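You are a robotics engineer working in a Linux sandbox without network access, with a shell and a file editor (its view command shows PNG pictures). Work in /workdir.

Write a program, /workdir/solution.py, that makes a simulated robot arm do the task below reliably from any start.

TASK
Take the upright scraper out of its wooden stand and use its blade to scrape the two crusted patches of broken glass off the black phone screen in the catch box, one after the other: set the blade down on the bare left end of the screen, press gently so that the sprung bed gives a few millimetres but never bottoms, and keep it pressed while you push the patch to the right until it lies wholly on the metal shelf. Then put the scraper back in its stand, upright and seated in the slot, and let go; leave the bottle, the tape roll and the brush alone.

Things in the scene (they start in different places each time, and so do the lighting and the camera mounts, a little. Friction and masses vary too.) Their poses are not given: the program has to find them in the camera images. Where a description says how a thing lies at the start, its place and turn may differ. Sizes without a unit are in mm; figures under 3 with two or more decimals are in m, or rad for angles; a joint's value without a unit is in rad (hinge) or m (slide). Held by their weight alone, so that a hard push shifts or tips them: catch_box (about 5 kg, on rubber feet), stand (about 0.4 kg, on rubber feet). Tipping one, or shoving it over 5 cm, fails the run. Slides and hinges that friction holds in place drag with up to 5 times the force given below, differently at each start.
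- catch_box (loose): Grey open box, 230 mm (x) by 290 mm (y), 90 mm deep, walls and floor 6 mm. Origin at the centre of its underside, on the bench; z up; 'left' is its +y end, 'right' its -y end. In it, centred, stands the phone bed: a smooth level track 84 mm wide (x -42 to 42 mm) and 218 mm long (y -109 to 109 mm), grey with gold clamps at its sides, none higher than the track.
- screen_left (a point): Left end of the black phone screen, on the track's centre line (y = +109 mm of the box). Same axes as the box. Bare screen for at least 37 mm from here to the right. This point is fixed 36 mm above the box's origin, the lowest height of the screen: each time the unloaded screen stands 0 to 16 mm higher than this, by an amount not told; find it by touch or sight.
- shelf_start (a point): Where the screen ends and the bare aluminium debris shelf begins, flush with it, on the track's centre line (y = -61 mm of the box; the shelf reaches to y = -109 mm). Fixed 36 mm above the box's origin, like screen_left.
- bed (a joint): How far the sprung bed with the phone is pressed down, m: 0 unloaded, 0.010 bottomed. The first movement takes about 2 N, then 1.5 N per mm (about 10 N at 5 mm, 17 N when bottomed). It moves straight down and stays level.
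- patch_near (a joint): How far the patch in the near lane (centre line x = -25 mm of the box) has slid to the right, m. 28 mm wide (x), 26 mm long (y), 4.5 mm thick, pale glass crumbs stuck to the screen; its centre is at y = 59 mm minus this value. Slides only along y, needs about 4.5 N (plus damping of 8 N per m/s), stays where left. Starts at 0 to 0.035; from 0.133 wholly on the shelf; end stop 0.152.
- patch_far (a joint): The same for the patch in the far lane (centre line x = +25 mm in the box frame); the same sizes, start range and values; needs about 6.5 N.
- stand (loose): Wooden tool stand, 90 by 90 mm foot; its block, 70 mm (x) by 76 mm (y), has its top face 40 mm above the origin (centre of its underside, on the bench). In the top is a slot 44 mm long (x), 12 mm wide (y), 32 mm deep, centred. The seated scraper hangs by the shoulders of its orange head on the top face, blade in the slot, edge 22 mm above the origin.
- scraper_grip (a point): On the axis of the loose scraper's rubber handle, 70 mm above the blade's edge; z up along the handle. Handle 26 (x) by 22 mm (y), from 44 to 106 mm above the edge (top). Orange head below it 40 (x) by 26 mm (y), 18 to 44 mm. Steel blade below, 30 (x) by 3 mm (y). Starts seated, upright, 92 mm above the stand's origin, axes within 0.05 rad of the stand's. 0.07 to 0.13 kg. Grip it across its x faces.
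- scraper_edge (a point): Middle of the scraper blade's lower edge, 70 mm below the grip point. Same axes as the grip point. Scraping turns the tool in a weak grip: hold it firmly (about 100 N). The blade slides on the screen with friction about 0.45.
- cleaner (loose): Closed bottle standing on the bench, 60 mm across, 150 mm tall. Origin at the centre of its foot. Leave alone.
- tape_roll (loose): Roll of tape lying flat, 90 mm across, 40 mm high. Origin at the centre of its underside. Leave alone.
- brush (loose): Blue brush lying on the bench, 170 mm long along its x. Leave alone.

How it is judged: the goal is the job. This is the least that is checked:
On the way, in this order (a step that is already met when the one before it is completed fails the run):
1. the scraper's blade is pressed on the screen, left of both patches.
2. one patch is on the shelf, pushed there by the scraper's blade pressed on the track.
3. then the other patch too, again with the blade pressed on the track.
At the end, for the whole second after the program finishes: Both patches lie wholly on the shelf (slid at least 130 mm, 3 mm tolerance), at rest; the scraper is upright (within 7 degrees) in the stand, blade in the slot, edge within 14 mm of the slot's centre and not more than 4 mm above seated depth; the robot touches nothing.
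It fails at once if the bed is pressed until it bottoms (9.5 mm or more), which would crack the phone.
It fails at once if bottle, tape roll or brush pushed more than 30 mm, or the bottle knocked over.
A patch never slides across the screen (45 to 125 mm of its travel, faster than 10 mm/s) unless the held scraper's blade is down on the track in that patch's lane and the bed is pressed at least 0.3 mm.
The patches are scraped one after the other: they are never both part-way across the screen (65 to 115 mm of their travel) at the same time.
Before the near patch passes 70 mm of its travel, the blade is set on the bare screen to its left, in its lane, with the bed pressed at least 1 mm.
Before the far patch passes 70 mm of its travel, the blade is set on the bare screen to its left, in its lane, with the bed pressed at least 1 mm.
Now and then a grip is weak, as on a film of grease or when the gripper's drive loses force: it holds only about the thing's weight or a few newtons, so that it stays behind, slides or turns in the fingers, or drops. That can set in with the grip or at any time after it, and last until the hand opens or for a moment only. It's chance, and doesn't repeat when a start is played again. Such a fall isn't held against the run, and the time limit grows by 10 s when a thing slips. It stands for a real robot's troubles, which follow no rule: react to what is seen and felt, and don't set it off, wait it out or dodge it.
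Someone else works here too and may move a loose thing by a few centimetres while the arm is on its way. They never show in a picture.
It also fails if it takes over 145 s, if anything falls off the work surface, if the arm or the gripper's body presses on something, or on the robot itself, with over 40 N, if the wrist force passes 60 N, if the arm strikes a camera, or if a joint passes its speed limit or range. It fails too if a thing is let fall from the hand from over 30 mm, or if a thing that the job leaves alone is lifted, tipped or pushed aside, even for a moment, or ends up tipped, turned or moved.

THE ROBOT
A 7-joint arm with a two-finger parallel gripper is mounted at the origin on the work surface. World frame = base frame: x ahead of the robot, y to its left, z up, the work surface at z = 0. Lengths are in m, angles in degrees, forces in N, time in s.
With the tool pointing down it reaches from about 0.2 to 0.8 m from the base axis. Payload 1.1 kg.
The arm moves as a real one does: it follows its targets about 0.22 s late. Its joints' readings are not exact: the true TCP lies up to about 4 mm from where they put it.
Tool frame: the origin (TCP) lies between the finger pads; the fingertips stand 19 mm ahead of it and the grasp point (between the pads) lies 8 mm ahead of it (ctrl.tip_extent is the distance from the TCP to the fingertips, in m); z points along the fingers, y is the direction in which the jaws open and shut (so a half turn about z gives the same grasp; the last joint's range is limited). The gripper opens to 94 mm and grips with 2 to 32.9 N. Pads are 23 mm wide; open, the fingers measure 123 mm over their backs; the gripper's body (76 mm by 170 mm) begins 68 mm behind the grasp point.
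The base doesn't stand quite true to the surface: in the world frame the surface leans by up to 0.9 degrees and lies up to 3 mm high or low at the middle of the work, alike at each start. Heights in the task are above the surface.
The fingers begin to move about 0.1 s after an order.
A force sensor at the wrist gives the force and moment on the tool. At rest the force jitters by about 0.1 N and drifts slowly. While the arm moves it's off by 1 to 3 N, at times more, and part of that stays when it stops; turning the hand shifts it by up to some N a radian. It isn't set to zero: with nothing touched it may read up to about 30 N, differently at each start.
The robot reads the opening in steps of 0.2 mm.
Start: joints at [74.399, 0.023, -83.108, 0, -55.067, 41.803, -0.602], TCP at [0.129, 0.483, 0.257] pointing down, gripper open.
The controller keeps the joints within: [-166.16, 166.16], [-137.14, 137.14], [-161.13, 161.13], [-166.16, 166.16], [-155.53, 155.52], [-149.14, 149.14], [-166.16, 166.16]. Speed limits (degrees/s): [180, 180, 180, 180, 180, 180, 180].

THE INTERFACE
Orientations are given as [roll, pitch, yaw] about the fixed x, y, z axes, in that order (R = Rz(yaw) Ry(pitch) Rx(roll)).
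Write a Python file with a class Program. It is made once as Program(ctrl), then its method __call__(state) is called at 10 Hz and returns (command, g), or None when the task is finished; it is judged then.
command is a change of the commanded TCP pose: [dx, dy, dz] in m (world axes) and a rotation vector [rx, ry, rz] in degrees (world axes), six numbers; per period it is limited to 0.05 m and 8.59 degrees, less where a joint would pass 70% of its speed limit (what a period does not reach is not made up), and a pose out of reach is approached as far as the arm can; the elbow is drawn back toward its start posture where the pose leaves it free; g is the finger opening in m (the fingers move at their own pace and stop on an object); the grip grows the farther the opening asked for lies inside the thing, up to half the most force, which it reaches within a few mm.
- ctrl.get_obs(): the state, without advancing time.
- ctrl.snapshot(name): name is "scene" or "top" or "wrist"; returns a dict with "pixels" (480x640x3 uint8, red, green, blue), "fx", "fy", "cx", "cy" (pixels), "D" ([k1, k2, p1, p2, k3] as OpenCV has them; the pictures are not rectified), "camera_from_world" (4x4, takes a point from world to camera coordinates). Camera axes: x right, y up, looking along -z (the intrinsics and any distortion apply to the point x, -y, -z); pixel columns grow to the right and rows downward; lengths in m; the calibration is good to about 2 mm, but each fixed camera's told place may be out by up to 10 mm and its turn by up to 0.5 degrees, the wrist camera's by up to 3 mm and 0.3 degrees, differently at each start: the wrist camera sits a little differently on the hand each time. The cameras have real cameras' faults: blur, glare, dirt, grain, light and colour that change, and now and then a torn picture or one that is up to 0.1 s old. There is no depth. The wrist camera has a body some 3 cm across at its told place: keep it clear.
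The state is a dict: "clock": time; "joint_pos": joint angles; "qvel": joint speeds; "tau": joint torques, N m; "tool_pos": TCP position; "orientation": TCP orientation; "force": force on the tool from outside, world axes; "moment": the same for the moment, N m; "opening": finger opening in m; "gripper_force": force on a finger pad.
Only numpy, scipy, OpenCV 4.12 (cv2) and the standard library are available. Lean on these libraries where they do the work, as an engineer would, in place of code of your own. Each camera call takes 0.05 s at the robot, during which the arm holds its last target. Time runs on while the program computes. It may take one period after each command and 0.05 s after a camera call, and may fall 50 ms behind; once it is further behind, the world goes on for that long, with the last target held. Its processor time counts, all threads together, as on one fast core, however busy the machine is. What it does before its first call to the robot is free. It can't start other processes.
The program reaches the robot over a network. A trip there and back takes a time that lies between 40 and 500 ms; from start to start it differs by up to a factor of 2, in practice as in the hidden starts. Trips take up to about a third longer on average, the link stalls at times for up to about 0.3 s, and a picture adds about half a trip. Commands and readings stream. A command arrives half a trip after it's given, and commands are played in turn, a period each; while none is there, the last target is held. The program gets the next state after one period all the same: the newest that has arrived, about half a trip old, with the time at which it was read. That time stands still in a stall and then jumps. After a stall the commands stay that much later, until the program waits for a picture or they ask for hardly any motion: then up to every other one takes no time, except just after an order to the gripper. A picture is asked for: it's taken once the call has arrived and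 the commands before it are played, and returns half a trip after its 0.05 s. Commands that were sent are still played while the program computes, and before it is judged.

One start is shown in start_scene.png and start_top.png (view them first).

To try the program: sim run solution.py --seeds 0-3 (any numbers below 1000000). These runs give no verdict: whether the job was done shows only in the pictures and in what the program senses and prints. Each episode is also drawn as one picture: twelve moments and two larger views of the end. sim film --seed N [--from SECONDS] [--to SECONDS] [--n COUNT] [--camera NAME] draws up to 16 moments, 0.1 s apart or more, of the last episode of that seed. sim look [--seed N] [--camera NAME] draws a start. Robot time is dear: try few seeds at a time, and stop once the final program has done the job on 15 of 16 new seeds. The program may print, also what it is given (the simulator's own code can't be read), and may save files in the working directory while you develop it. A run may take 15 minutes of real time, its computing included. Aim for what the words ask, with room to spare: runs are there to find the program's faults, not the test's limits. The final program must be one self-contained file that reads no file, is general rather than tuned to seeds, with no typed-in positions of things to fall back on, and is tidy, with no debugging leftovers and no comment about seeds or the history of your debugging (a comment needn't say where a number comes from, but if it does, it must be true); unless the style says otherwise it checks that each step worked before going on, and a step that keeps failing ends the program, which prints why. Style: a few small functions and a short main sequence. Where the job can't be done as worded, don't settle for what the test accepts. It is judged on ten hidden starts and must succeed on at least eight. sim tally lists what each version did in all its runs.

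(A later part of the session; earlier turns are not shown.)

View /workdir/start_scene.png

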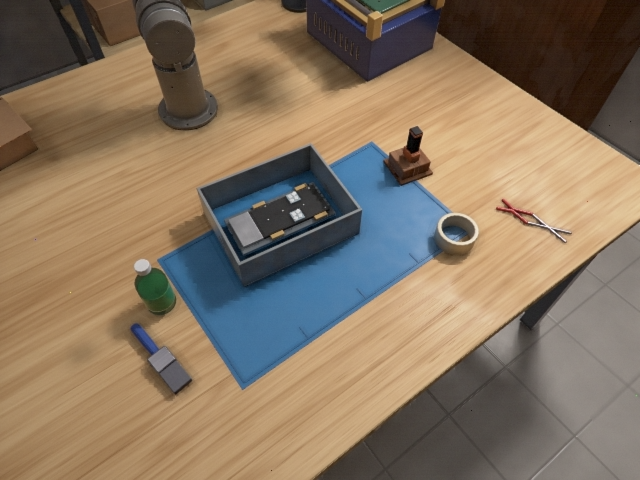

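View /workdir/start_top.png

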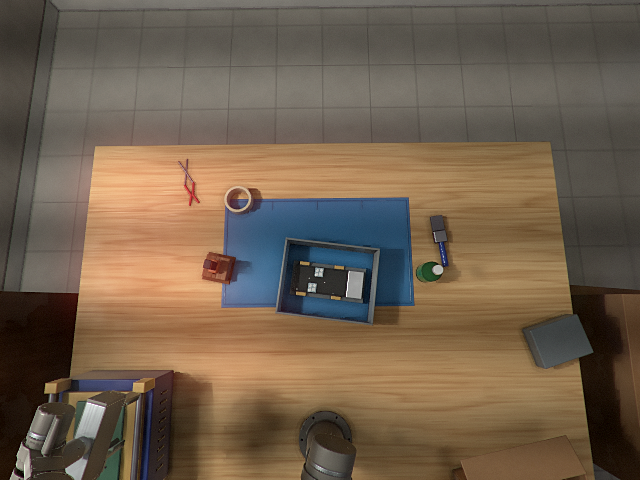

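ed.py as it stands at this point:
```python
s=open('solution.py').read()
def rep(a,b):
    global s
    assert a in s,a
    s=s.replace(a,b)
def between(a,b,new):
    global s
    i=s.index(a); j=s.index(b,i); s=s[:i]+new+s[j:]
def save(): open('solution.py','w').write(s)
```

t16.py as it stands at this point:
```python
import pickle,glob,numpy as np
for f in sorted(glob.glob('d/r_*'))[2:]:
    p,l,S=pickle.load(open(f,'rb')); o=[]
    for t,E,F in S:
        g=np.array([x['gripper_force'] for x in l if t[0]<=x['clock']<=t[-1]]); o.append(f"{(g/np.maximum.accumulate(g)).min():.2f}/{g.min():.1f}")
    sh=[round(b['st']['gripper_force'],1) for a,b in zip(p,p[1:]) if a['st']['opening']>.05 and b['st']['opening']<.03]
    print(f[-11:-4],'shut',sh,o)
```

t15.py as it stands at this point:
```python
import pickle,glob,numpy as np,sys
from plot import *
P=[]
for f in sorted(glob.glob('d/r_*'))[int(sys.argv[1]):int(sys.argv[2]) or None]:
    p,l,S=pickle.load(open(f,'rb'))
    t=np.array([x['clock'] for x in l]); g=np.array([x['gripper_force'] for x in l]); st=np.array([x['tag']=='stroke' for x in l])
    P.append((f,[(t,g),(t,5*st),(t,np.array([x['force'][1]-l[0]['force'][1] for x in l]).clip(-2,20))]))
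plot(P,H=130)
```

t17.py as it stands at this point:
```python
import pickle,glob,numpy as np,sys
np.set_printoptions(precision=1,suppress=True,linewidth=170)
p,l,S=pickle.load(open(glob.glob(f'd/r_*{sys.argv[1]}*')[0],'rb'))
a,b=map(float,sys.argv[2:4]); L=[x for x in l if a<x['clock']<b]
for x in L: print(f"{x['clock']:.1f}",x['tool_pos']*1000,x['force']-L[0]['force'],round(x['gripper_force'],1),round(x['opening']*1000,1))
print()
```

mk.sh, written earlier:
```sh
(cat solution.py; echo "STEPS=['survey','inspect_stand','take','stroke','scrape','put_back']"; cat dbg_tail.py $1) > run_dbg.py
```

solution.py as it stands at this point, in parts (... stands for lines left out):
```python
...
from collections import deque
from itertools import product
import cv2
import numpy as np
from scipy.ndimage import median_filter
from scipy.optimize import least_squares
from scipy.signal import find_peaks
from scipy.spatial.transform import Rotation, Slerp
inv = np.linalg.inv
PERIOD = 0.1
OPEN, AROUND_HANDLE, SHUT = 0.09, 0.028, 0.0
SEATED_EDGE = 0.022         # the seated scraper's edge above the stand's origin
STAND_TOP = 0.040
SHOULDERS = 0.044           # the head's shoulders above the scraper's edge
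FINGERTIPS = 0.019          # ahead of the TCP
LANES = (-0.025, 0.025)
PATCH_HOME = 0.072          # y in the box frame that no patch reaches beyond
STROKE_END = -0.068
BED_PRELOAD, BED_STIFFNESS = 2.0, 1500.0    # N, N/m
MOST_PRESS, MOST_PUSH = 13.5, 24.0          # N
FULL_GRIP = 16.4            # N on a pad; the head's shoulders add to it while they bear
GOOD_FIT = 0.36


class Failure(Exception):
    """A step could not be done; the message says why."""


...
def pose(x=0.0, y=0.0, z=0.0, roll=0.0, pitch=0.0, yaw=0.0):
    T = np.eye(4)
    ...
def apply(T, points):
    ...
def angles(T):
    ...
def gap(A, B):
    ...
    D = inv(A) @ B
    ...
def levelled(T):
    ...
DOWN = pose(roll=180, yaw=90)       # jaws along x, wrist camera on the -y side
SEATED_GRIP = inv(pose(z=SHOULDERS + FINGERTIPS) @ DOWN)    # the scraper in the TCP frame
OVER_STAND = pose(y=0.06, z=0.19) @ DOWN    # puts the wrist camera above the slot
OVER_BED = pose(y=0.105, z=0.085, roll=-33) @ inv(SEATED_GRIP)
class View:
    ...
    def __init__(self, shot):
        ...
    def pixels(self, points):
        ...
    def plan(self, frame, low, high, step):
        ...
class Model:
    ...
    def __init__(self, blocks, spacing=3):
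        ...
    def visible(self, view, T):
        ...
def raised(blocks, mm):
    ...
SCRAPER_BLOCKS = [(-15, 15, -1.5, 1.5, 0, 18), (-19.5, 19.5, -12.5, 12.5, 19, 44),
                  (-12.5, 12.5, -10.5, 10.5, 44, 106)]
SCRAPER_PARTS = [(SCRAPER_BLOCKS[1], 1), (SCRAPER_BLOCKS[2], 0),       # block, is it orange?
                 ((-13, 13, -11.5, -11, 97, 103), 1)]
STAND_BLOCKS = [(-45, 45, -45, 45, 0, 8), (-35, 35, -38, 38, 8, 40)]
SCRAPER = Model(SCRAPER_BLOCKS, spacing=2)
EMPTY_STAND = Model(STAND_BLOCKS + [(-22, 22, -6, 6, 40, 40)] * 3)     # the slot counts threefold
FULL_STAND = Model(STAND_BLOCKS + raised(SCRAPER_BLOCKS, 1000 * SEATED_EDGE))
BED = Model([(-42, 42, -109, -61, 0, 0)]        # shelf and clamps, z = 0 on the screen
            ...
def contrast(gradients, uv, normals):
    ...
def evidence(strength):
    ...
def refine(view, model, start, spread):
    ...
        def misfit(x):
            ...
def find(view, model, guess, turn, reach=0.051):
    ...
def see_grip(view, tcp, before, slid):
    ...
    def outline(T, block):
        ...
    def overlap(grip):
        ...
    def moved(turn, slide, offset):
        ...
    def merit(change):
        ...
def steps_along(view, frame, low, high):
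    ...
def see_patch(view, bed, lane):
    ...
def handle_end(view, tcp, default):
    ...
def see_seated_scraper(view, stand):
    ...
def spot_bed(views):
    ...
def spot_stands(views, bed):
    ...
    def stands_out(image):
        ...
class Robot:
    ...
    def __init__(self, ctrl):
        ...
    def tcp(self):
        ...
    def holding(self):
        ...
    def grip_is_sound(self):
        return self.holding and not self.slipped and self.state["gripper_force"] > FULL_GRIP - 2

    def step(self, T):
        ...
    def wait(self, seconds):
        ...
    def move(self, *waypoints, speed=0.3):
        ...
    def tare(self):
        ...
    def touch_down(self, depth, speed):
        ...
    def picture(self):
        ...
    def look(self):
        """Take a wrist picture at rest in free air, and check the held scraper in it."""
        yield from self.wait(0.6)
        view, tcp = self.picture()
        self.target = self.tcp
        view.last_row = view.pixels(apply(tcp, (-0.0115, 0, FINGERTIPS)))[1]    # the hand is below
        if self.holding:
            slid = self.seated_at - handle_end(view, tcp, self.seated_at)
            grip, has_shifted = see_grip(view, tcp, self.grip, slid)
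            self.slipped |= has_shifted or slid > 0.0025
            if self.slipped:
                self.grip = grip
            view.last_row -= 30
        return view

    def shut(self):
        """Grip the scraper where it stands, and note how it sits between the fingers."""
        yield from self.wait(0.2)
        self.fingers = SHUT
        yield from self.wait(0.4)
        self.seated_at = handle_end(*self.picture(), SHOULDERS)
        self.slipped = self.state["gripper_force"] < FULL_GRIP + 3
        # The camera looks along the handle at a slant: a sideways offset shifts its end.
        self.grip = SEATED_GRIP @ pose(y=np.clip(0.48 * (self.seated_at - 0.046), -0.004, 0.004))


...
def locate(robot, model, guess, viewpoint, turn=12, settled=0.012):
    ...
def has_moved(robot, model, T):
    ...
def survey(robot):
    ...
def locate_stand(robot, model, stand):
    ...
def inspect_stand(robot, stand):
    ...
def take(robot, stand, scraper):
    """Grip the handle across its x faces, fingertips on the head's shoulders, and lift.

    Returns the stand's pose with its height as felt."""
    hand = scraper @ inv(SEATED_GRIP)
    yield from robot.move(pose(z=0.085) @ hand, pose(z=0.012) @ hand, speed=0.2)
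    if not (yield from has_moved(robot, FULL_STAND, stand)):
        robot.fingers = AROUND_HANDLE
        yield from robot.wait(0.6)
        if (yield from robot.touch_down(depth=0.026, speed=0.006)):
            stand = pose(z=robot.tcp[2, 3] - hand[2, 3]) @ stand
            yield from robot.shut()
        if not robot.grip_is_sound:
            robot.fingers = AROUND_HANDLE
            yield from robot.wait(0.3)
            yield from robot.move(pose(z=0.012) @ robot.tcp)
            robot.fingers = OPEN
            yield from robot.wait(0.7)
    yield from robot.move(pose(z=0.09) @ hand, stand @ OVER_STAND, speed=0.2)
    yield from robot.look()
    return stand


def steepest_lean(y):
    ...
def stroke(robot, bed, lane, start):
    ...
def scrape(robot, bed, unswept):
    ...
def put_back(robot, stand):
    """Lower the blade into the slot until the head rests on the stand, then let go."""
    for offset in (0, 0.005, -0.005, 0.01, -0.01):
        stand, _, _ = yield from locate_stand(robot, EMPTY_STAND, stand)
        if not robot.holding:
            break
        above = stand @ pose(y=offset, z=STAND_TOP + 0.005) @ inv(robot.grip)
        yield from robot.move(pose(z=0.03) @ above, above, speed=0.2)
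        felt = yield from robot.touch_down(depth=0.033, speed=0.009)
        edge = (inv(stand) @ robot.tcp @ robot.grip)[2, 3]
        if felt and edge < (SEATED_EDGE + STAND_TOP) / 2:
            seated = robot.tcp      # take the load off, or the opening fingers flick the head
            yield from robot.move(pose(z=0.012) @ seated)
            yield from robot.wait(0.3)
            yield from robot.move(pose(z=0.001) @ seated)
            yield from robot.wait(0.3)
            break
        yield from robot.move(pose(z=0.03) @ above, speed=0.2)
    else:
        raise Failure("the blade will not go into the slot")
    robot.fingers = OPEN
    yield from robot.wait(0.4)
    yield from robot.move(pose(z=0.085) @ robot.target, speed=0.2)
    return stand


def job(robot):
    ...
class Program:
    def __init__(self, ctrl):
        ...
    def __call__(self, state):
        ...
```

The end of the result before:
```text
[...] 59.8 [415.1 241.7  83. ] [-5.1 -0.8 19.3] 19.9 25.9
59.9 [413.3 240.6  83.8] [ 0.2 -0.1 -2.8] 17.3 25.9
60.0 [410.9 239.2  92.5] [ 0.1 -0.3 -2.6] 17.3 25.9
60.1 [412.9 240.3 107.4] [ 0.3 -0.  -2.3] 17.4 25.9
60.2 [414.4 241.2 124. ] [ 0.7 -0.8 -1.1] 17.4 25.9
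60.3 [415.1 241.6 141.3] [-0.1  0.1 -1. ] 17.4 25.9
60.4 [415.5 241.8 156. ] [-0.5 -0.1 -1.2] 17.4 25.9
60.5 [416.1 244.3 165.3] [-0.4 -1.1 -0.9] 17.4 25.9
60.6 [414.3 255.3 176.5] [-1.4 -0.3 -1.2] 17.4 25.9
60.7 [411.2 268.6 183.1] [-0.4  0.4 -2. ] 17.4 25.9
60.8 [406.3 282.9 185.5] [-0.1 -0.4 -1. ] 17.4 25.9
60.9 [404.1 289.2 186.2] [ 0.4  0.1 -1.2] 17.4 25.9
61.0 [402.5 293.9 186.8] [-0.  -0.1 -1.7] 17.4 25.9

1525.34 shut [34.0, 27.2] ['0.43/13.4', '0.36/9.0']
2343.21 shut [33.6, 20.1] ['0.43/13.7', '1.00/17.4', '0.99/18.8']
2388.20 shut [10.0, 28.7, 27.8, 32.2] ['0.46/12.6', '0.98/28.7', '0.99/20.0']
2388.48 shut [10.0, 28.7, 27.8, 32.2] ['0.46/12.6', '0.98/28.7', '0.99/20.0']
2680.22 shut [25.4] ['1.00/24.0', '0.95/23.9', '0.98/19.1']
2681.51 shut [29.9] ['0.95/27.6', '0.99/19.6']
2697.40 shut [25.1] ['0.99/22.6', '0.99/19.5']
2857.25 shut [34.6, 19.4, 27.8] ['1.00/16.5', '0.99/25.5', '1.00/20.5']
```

```bash
cd /workdir && cat > t18.py <<'E'
import pickle,glob,numpy as np
for f in sorted(glob.glob('d/r_*'))[4:]:
    p,l,S=pickle.load(open(f,'rb')); T=np.array([x['clock'] for x in l])
    for a,b in zip(p,p[1:]):
        if a['st']['opening']>.05 and b['st']['opening']<.03:
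            t=b['st']['clock']; i=np.searchsorted(T,t)-1; j=np.searchsorted(T,a['st']['clock']+1.2); k=np.searchsorted(T,t+1.6)
            print(f[-11:-4],f"lead {1000*(b['st']['tool_pos'][2]-l[i]['cmd'][2,3]):.1f} load {b['st']['force'][2]-l[j]['force'][2]:.1f} pad {b['st']['gripper_force']:.1f} after {l[k]['gripper_force']:.1f} open {b['st']['opening']*1000:.1f}")
E
python3 t18.py
```

```text
9512.54 lead 4.4 load 17.1 pad 32.5 after 29.0 open 25.7
9528.67 lead 5.2 load 19.5 pad 33.5 after 30.7 open 25.9
9534.65 lead 4.6 load 19.0 pad 34.6 after 31.3 open 25.7
9540.21 lead 5.2 load 21.9 pad 36.6 after 33.4 open 25.7
9894.42 lead 4.1 load 16.2 pad 28.1 after 25.2 open 25.7
9953.91 lead 2.4 load 14.0 pad 28.9 after 25.8 open 25.9
9977.71 lead 5.0 load 19.6 pad 28.7 after 25.7 open 25.9
9988.16 lead 5.0 load 16.1 pad 31.6 after 29.2 open 25.9
0553.22 lead 4.2 load 13.8 pad 25.5 after 23.8 open 25.9
0564.54 lead 4.5 load 21.8 pad 32.9 after 29.0 open 25.7
0575.25 lead 3.6 load 17.6 pad 31.9 after 28.2 open 25.9
0579.63 lead 4.5 load 17.3 pad 29.7 after 27.5 open 25.9
1074.22 lead 4.0 load 16.6 pad 19.0 after 17.7 open 25.9
1129.13 lead 4.2 load 21.4 pad 35.3 after 30.5 open 25.7
1525.34 lead 4.2 load 20.3 pad 34.0 after 29.8 open 25.9
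1525.34 lead 3.4 load 18.4 pad 27.2 after 24.7 open 25.9
2343.21 lead 4.0 load 21.2 pad 33.6 after 30.1 open 25.9
2343.21 lead 3.8 load 20.8 pad 20.1 after 17.4 open 25.9
2388.20 lead 3.4 load 14.1 pad 10.0 after 0.0 open 26.1
2388.20 lead 3.8 load 15.2 pad 28.7 after 26.1 open 25.9
2388.20 lead 3.9 load 17.5 pad 27.8 after 25.6 open 25.9
2388.20 lead 3.9 load 16.9 pad 32.2 after 28.7 open 25.7
2388.48 lead 3.4 load 14.1 pad 10.0 after 0.0 open 26.1
2388.48 lead 3.8 load 15.2 pad 28.7 after 26.1 open 25.9
2388.48 lead 3.9 load 17.5 pad 27.8 after 25.6 open 25.9
2388.48 lead 3.9 load 16.9 pad 32.2 after 28.7 open 25.7
2680.22 lead 3.6 load 11.3 pad 25.4 after 24.0 open 25.9
2681.51 lead 6.1 load 17.0 pad 29.9 after 27.6 open 25.9
2697.40 lead 4.4 load 21.5 pad 25.1 after 22.5 open 25.9
2857.25 lead 4.5 load 21.9 pad 34.6 after 16.5 open 25.7
2857.25 lead 4.4 load 23.0 pad 19.4 after 0.0 open 26.1
2857.25 lead 4.0 load 18.9 pad 27.8 after 25.5 open 25.9
```

```bash
cd /workdir && cat > e2.py <<'E'
from ed import *
rep("""FULL_GRIP = 16.4            # N on a pad; the head's shoulders add to it while they bear
""","""SOUND_GRIP = 16.8           # N on a pad: the gripper passes this only while the shoulders bear
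""")
rep("> FULL_GRIP - 2","> SOUND_GRIP")
rep("""        yield from self.wait(0.2)
        self.fingers = SHUT
""","""        yield from self.move(pose(z=0.001) @ self.target)   # pressed too hard, the fingers stick
        self.fingers, self.slipped = SHUT, False
""")
rep("""        self.slipped = self.state["gripper_force"] < FULL_GRIP + 3
""","")
rep("""            yield from robot.wait(0.3)
            yield from robot.move(pose(z=0.012) @ robot.tcp)
            robot.fingers = OPEN
""","""            yield from robot.move(pose(z=0.012) @ robot.tcp)
            yield from robot.wait(0.4)
            robot.fingers = OPEN
""")
save()
E
python3 e2.py; md5sum solution.py; sh mk.sh && sim run run_dbg.py --seeds 210-213 > d/b2.txt; grep -vE 'find |grip y' d/b2.txt; python3 t18.py | tail -6; python3 t16.py | tail -4
```

```text
48a8d79f23dd69769b2a9abaaaf8080c  solution.py
seed 210: ran (137.18 s, 3.79 s of it while the program computed)
  peaks (forces smoothed over 0.04 s; joint_speed as a share of its limit): {'wrist_N': 32.03, 'joint_speed': 0.3}; upsets: ['catch_box was moved 23 mm at 23.1 s']
  printed:
    20.1 take -> (np.float64(-1.8), np.float64(48.2))
           edge 41.3       edge 46.8
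    23.1 scrape -> 
    34.9 put_back -> 
    no sound grip on the scraper: taking it anew
    46.9 take -> (np.float64(-1.8), np.float64(49.2))
    57.6 put_back -> 
    no sound grip on the scraper: taking it anew
    69.6 take -> (np.float64(-1.8), np.float64(49.2))
           edge 41.3       edge 47.2
    95.1 stroke -> None
           contact z 0.5 N 7.8..10.9 H med 14.5 max 15.2 zmin -5.4 end [-24.3 -69.1  -3.8] onset 42.4
           edge None       edge 46.8
    119.4 stroke -> None
           contact z 1.4 N 8.1..10.6 H med 12.1 max 12.7 zmin -4.6 end [ 25.1 -68.6  -2.9] onset 47.9
           edge None       edge None
    121.4 scrape -> 
    133.4 put_back -> 
    done: both patches are on the shelf and the scraper is in its stand
    d/r_1799223457.60.pkl j7 max 129.43462906056226
seed 211: ran (107.59 s, 3.2 s of it while the program computed)
  peaks (forces smoothed over 0.04 s; joint_speed as a share of its limit): {'wrist_N': 18.31, 'joint_speed': 0.32}; upsets: ['catch_box was moved 22 mm at 43.6 s']
  printed:
    18.3 take -> (np.float64(-0.9), np.float64(48.2))
    28.9 put_back -> 
    no sound grip on the scraper: taking it anew
    40.2 take -> (np.float64(-0.9), np.float64(47.8))
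           edge 48.2       edge 56.8
    66.8 stroke -> None
           contact z 1.2 N 8.2..10.9 H med 12.8 max 13.3 zmin -5.1 end [-26.1 -68.1  -2.6] onset 48.5
           edge None       edge 56.8
    90.1 stroke -> None
           contact z 2.3 N 8.5..11.3 H med 14.8 max 15.4 zmin -4.4 end [ 28.2 -68.4  -1.9] onset 56.6
           edge None       edge None
    92.1 scrape -> 
    104.2 put_back -> 
    done: both patches are on the shelf and the scraper is in its stand
    d/r_1799223355.83.pkl j7 max 130.78617273320134
seed 212: ran (83.83 s, 2.51 s of it while the program computed)
  peaks (forces smoothed over 0.04 s; joint_speed as a share of its limit): {'wrist_N': 20.82, 'joint_speed': 0.3}
  printed:
    18.4 take -> (np.float64(-1.6), np.float64(48.8))
           edge 52.8       edge 65.8
    43.2 stroke -> None
           contact z -0.5 N 6.9..9.9 H med 7.1 max 7.9 zmin -5.9 end [-24.7 -68.6  -3.4] onset 51.9
           edge None       edge 66.3
    67.1 stroke -> None
           contact z 0.6 N 6.5..11.7 H med 14.6 max 15.3 zmin -5.6 end [ 25.4 -68.5  -2.7] onset 65.9
           edge None       edge None
    69.1 scrape -> 
    80.4 put_back -> 
    done: both patches are on the shelf and the scraper is in its stand
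    d/r_1799223262.82.pkl j7 max 123.96876734212923
seed 213: ran (89.67 s, 2.35 s of it while the program computed)
  peaks (forces smoothed over 0.04 s; joint_speed as a share of its limit): {'wrist_N': 20.55, 'joint_speed': 0.31}
  printed:
    20.1 take -> (np.float64(-1.2), np.float64(43.8))
           edge 59.3       edge 61.8
    46.7 stroke -> None
           contact z -0.4 N 8.7..11.7 H med 14.1 max 14.9 zmin -7.2 end [-23.7 -68.4  -4.9] onset 59.9
           edge None       edge 61.3
    71.2 stroke -> None
           contact z 1.2 N 8.0..11.0 H med 10.8 max 11.6 zmin -5.2 end [ 27.1 -68.   -2.7] onset 62.3
           edge None       edge None
    73.3 scrape -> 
    86.0 put_back -> 
    done: both patches are on the shelf and the scraper is in its stand
    d/r_1799223287.36.pkl j7 max 152.41514357057213
seed 210 drawn, picture: /workdir/pics/film_46_210.png
seed 211 drawn, picture: /workdir/pics/film_46_211.png
seed 212 drawn, picture: /workdir/pics/film_46_212.png
seed 213 drawn, picture: /workdir/pics/film_46_213.png
4 run
3287.36 lead 4.2 load 15.3 pad 29.2 after 26.3 open 25.9
3355.83 lead 4.1 load 13.1 pad 25.0 after 23.5 open 25.9
3355.83 lead 3.4 load 12.0 pad 26.5 after 24.2 open 25.9
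3457.60 lead 4.2 load 21.7 pad 31.7 after 28.9 open 25.9
3457.60 lead 4.0 load 20.3 pad 29.7 after 16.4 open 25.9
3457.60 lead 4.1 load 21.7 pad 27.6 after 24.8 open 25.9
3262.82 shut [30.4] ['0.99/27.3', '0.99/26.7']
3287.36 shut [29.2] ['0.99/26.3', '0.99/20.0']
3355.83 shut [25.0, 26.5] ['0.95/24.2', '0.99/20.1']
3457.60 shut [31.7, 29.7, 27.6] ['0.99/24.8', '0.99/23.7']
```

```bash
cd /workdir && awk '/^seed 210:/,/^seed 212:/' d/b2.txt | grep -E 'grip y|take|seed'; python3 t15.py -2 0; python3 t17.py 3457.60 14.5 24 | awk 'NR%2'; python3 t17.py 3355.83 15 19; python3 t17.py 3457.60 43 47.5
```

View /workdir/d/m2.png

```text
seed 210: ran (137.18 s, 3.79 s of it while the program computed)
    20.1  grip y,z,roll [1. 0. 1.] handle 47.8 pad 28.9 
    20.1 take -> (np.float64(-1.8), np.float64(48.2))
    23.1  grip y,z,roll [ 1.  0. -1.] handle 47.8 pad 28.9 
    26.2  grip y,z,roll [2. 0. 8.] handle 52.3 pad 16.5 
    46.9  grip y,z,roll [ 2. -4.  0.] handle 45.2 pad 16.5 
    46.9 take -> (np.float64(-1.8), np.float64(49.2))
    48.7  grip y,z,roll [ 1.1 -4.   2. ] handle 45.2 pad 16.4 
    69.6  grip y,z,roll [1. 0. 2.] handle 49.2 pad 24.8 
    69.6 take -> (np.float64(-1.8), np.float64(49.2))
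    72.5  grip y,z,roll [1. 0. 4.] handle 48.8 pad 24.8 
    75.1  grip y,z,roll [2. 0. 0.] handle 48.2 pad 24.8 
    97.1  grip y,z,roll [1. 0. 4.] handle 48.8 pad 23.7 
    99.8  grip y,z,roll [2. 0. 0.] handle 48.2 pad 23.7 
    121.4  grip y,z,roll [1. 0. 4.] handle 48.8 pad 23.7 
    124.4  grip y,z,roll [2. 0. 1.] handle 49.2 pad 23.7 
seed 211: ran (107.59 s, 3.2 s of it while the program computed)
    18.3  grip y,z,roll [ 1.3 -4.   5. ] handle 44.8 pad 23.5 
    18.3 take -> (np.float64(-0.9), np.float64(48.2))
    19.9  grip y,z,roll [ 1.3 -4.   5. ] handle 44.8 pad 23.5 
    40.2  grip y,z,roll [-1.  0.  7.] handle 47.8 pad 24.2 
    40.2 take -> (np.float64(-0.9), np.float64(47.8))
    43.5  grip y,z,roll [1. 0. 0.] handle 48.2 pad 24.2 
    45.2  grip y,z,roll [1. 0. 1.] handle 48.2 pad 24.2 
    47.6  grip y,z,roll [ 1.  0. -1.] handle 48.2 pad 24.2 
    68.9  grip y,z,roll [1. 0. 2.] handle 48.8 pad 20.1 
    71.4  grip y,z,roll [1. 0. 0.] handle 48.8 pad 20.1 
    92.1  grip y,z,roll [2. 0. 4.] handle 48.8 pad 19.8 
    95.4  grip y,z,roll [ 1.5 -4.   7. ] handle 45.8 pad 19.8 
seed 212: ran (83.83 s, 2.51 s of it while the program computed)
14.6 [418.  256.5  95.6] [0. 0. 0.] 0.2 27.9
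14.8 [417.7 256.4  94.3] [-0.5 -0.2  0. ] 0.2 27.9
14.9 [417.7 256.4  93.1] [-0.3 -0.4 -0.2] 0.1 27.9
15.2 [417.8 256.4  91.7] [-0.8 -0.1 -0.4] 0.0 27.9
15.3 [417.9 256.5  90.7] [-0.8 -0.2 -0.4] 0.0 27.9
15.6 [418.  256.5  89.4] [-0.5  0.1 -0.4] 0.0 27.9
15.7 [418.  256.5  88.5] [-0.7  0.2 -0.3] 0.0 27.9
16.0 [418.  256.6  87. ] [-0.6 -0.2 -0.4] 0.0 27.9
16.2 [418.  256.6  85.7] [-0.8 -0.1 -0.5] 0.0 27.9
16.4 [418.  256.6  84.7] [-0.8 -0.1 -0.5] 0.0 27.9
16.6 [418.  256.6  83.5] [-0.7 -0.3 -0.1] 0.2 27.9
16.8 [418.3 256.7  83.2] [-1.9 -1.7  4.9] 2.6 27.9
17.0 [418.3 256.7  83.1] [-3.2 -2.6 10.1] 5.1 27.9
17.2 [418.3 256.7  83. ] [-4.8 -3.3 15.1] 7.7 27.9
17.4 [418.4 256.7  82.9] [-6.4 -4.1 20.5] 10.3 27.9
18.4 [419.2 257.1  83. ] [-5.8 -4.3 21.1] 31.7 25.9
18.6 [419.2 257.1  83. ] [-5.8 -4.3 21. ] 31.7 25.9
18.8 [419.2 257.1  83. ] [-5.9 -4.3 21.1] 31.7 25.9
19.1 [419.1 257.   83. ] [-1.3 -1.8 16. ] 31.0 25.9
19.3 [414.2 254.2  94.5] [-0.2  0.1 -2.4] 28.9 25.9
19.4 [418.  256.4 123.1] [ 0.1  1.2 -2.5] 28.9 25.9
19.6 [418.4 256.7 150.5] [ 0.1 -0.4 -1.7] 28.9 25.9
19.8 [421.6 270.5 178.9] [-0.3  0.3 -1.3] 28.9 25.9
20.0 [418.3 294.3 184.7] [-0.6 -0.2 -1.7] 28.9 25.9
21.2 [418.9 315.4 188.1] [-0.7 -0.2 -1.6] 28.9 25.9
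21.4 [418.9 315.4 188.1] [-0.6 -0.  -1.7] 28.9 25.9
21.6 [418.9 315.4 188.1] [-0.8 -0.1 -1.8] 28.9 25.9
21.8 [419.3 314.8 188.2] [-0.7  0.6 -1.9] 28.9 25.9
21.9 [421.1 309.5 188.2] [-0.7 -0.4 -1.9] 28.9 25.9
22.2 [426.6 278.1 187.7] [-0.8  0.6 -1.9] 28.9 25.9
22.4 [436.8 241.8 189.7] [ 0.7  0.1 -2.4] 28.9 25.9
22.6 [443.8 210.6 189.4] [-1.5  0.2 -0.2] 28.9 25.9
22.8 [453.3 163.9 187.7] [-1.8  0.  -1.8] 28.9 25.9
23.0 [461.8 120.2 186.5] [ 0.6  0.3 -1.3] 28.9 25.9

15.0 [555.8 449.7  84.2] [0. 0. 0.] 0.6 27.9
15.1 [555.8 449.7  84.2] [-0.4 -0.1  0.7] 0.9 27.9
15.2 [555.9 449.7  84.1] [-0.8 -1.   2.6] 1.8 27.9
15.3 [556.1 449.9  84. ] [-1.6 -1.2  4.9] 2.9 27.9
15.4 [556.2 450.   84. ] [-2.2 -1.3  6.7] 3.7 27.9
15.5 [556.3 450.1  83.9] [-2.6 -1.6  8.2] 4.5 27.9
15.6 [556.5 450.2  83.9] [-2.9 -1.8  9.2] 5.0 27.9
15.7 [556.6 450.3  83.9] [-3.1 -1.8 10.3] 5.6 27.9
15.8 [556.6 450.4  83.9] [-3.1 -1.8 10.4] 5.7 27.9
16.5 [556.9 450.5  83.9] [-2.3 -1.7 11.9] 25.0 25.9
16.6 [556.9 450.5  83.9] [-2.3 -1.7 11.9] 25.0 25.9
16.7 [556.9 450.5  83.9] [-2.3 -1.7 11.8] 25.0 25.9
16.8 [556.9 450.5  83.9] [-2.4 -1.7 11.9] 25.0 25.9
16.9 [556.9 450.5  83.9] [-2.4 -1.7 11.9] 25.0 25.9
17.0 [556.9 450.4  83.9] [-1.2 -0.8 11.6] 25.0 25.9
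17.1 [556.9 450.4  83.9] [ 0.6  0.3 11.1] 25.0 25.9
17.2 [553.7 447.9  84.4] [ 0.2  0.2 -2.6] 23.5 25.9
17.3 [552.4 446.8  93.2] [ 0.4 -0.1 -3.6] 23.6 25.9
17.4 [553.6 447.9 111.6] [ 0.2  0.1 -3.3] 23.5 25.9
17.5 [555.1 449.  127.1] [-0.1 -0.3 -3.4] 23.5 25.9
17.6 [556.5 450.1 151.4] [-0.4 -0.  -2.9] 23.5 25.9
17.7 [558.5 451.7 165.4] [-0.8 -0.  -2.6] 23.5 25.9
17.8 [560.5 458.2 181.8] [-0.6  0.6 -2.2] 23.5 25.9
17.9 [560.6 469.6 188.4] [-0.2 -0.1 -1.3] 23.5 25.9
18.0 [560.5 476.6 190.5] [-0.9  0.1 -1.8] 23.5 25.9
18.1 [560.  492.6 194.2] [ 0.2  0.3 -1.4] 23.5 25.9
18.2 [559.7 497.9 194.6] [ 0.1 -0.1 -1.6] 23.5 25.9
18.3 [558. 504. 193.] [-0.1 -0.  -2.2] 23.5 25.9

43.0 [415.2 259.   85.4] [0. 0. 0.] 0.2 27.9
43.1 [415.2 259.   84.8] [ 0.1  0.  -0.1] 0.2 27.9
43.2 [415.2 259.   84.3] [ 0.  -0.2 -0. ] 0.2 27.9
43.3 [415.2 259.   83.7] [0.  0.1 0.2] 0.2 27.9
43.4 [415.3 259.   83.3] [-0.6 -0.5  2.4] 1.4 27.9
43.5 [415.4 259.1  83.2] [-0.8 -1.1  4.5] 2.3 27.9
43.5 [415.5 259.1  83.2] [-1.  -1.4  5.4] 2.7 27.9
43.6 [415.5 259.1  83.1] [-1.8 -2.   8.2] 4.1 27.9
43.8 [415.5 259.1  83. ] [-3.2 -2.8 12.7] 6.3 27.9
43.9 [415.6 259.1  83. ] [-3.7 -3.3 15.2] 7.5 27.9
44.0 [415.6 259.2  83. ] [-4.5 -3.5 17.4] 8.6 27.9
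44.1 [415.6 259.2  82.9] [-5.  -3.9 19.2] 9.5 27.9
45.1 [416.5 259.6  82.9] [-5.  -3.9 19.9] 29.7 25.9
45.2 [416.5 259.6  82.9] [-4.8 -4.  20. ] 29.7 25.9
45.3 [416.5 259.6  82.9] [-4.9 -3.9 20. ] 29.7 25.9
45.4 [416.5 259.6  82.9] [-5.1 -3.9 20. ] 29.7 25.9
45.5 [416.5 259.6  82.9] [-5.  -4.1 20. ] 29.7 25.9
45.5 [416.5 259.6  82.9] [-4.8 -3.9 19.8] 29.7 25.9
45.6 [416.5 259.6  82.9] [-4.9 -3.7 20.2] 29.7 25.9
45.8 [416.5 259.5  82.9] [-2.7 -2.8 17.8] 29.4 25.9
45.9 [414.1 258.2  83.5] [ 0.5  0.6 -2.1] 26.7 25.9
46.0 [411.7 256.7  90.5] [-0.2 -0.1 -1.7] 26.6 25.9
46.1 [412.8 257.4 105.2] [ 0.1 -0.8 -0.8] 26.7 25.9
46.2 [414.9 258.6 124.8] [ 0.6  0.3 -2.2] 26.7 25.9
46.2 [415.1 258.8 135.9] [-0.8  1.  -1.4] 26.7 25.9
46.4 [416.4 259.6 155.1] [-0.3  0.5 -1.5] 16.4 25.9
46.5 [418.9 265.4 171.1] [-0.2 -0.3 -1.3] 16.5 25.9
46.5 [419.6 274.  178.8] [ 0.8 -0.9 -0.8] 16.5 25.9
46.6 [418.4 286.2 183. ] [-0.   0.1 -1.7] 16.4 25.9
46.8 [417.5 300.5 184.8] [ 0.4  0.4 -1.5] 16.4 25.9
46.9 [417.8 308.2 186.1] [-0.4  0.5 -1.2] 16.5 25.9
```

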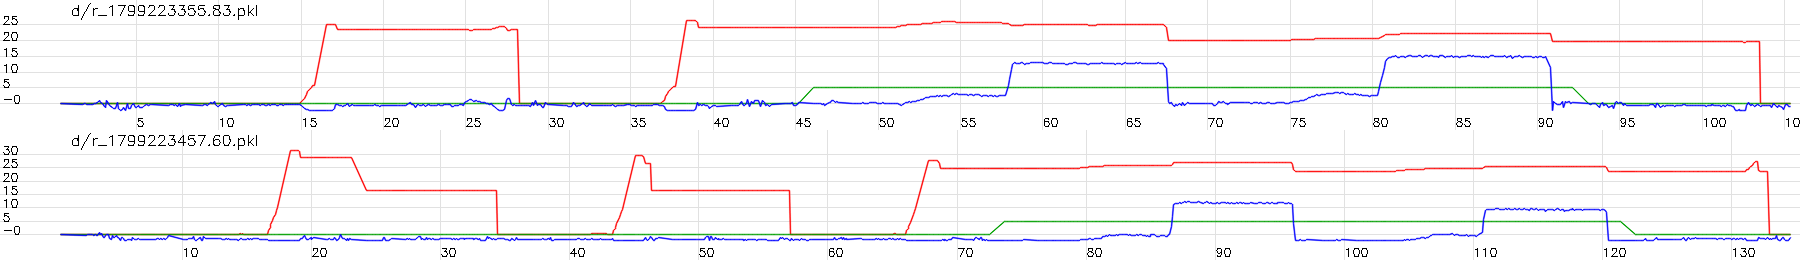

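```bash
cd /workdir && cat > e3.py <<'E'
from ed import *
rep("""            self.slipped |= has_shifted or slid > 0.0025
            if self.slipped:
                self.grip = grip
""","""            if has_shifted or not self.grip_is_sound:
                self.grip, self.slipped = grip, True
""")
save()
E
python3 e3.py; md5sum solution.py; sh mk.sh && sim run run_dbg.py --seeds 300-303 > d/c1.txt; grep -vE 'find |grip y| edge |drawn' d/c1.txt
```

```text
bb72dfcde5d4c653314d2cb6c4d52dec  solution.py
seed 300: ran (89.13 s, 2.61 s of it while the program computed)
  peaks (forces smoothed over 0.04 s; joint_speed as a share of its limit): {'wrist_N': 18.05, 'joint_speed': 0.29}; upsets: ['catch_box was moved 15 mm at 23.6 s']
  printed:
    20.3 take -> (np.float64(0.1), np.float64(49.8))
    46.4 stroke -> None
           contact z -0.1 N 7.9..10.8 H med 11.2 max 11.7 zmin -6.2 end [-24.  -68.2  -4.2] onset 39.9
    70.8 stroke -> None
           contact z 0.8 N 8.0..10.4 H med 14.6 max 15.2 zmin -4.9 end [ 26.8 -68.2  -3.6] onset 60.4
    72.9 scrape -> 
    85.3 put_back -> 
    done: both patches are on the shelf and the scraper is in its stand
    d/r_1799223854.06.pkl j7 max 130.7498481635665
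seed 301: ran (92.02 s, 2.75 s of it while the program computed)
  peaks (forces smoothed over 0.04 s; joint_speed as a share of its limit): {'wrist_N': 25.02, 'joint_speed': 0.3}; upsets: ['catch_box was moved 23 mm at 23.8 s']
  printed:
    20.6 take -> (np.float64(-0.9), np.float64(47.2))
    48.6 stroke -> None
           contact z 1.4 N 7.3..11.6 H med 14.6 max 15.4 zmin -4.9 end [-23.7 -68.1  -3.3] onset 49.5
    73.3 stroke -> None
           contact z 2.1 N 6.6..11.4 H med 14.8 max 15.8 zmin -3.9 end [ 25.9 -68.4  -2.2] onset 46.1
    75.3 scrape -> 
    88.2 put_back -> 
    done: both patches are on the shelf and the scraper is in its stand
    d/r_1799223877.29.pkl j7 max 147.6309336668179
seed 302: ran (84.08 s, 2.98 s of it while the program computed)
  peaks (forces smoothed over 0.04 s; joint_speed as a share of its limit): {'wrist_N': 17.83, 'joint_speed': 0.3}; upsets: ['catch_box was moved 35 mm at 20.1 s']
  printed:
    17.9 take -> (np.float64(-0.5), np.float64(49.2))
    44.1 stroke -> None
           contact z 0.3 N 7.8..10.8 H med 10.9 max 11.6 zmin -6.1 end [-23.9 -69.   -3.4] onset 68.1
    67.7 stroke -> None
           contact z 1.3 N 8.3..10.6 H med 14.5 max 15.2 zmin -4.8 end [ 27.1 -68.6  -2.8] onset 56.7
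    69.7 scrape -> 
    80.7 put_back -> 
    done: both patches are on the shelf and the scraper is in its stand
    d/r_1799223813.92.pkl j7 max 125.41239887675185
seed 303: ran (81.97 s, 2.53 s of it while the program computed)
  peaks (forces smoothed over 0.04 s; joint_speed as a share of its limit): {'wrist_N': 17.39, 'joint_speed': 0.3}
  printed:
    17.7 take -> (np.float64(-0.6), np.float64(48.2))
    42.4 stroke -> None
           contact z 0.7 N 8.5..11.0 H med 14.0 max 14.6 zmin -5.6 end [-24.2 -68.2  -3.9] onset 53.5
    65.9 stroke -> None
           contact z 2.4 N 8.0..11.1 H med 10.8 max 11.5 zmin -4.4 end [ 26.  -68.5  -2.3] onset 43.0
    67.9 scrape -> 
    78.7 put_back -> 
    done: both patches are on the shelf and the scraper is in its stand
    d/r_1799223816.84.pkl j7 max 126.86094186162573
4 run
```

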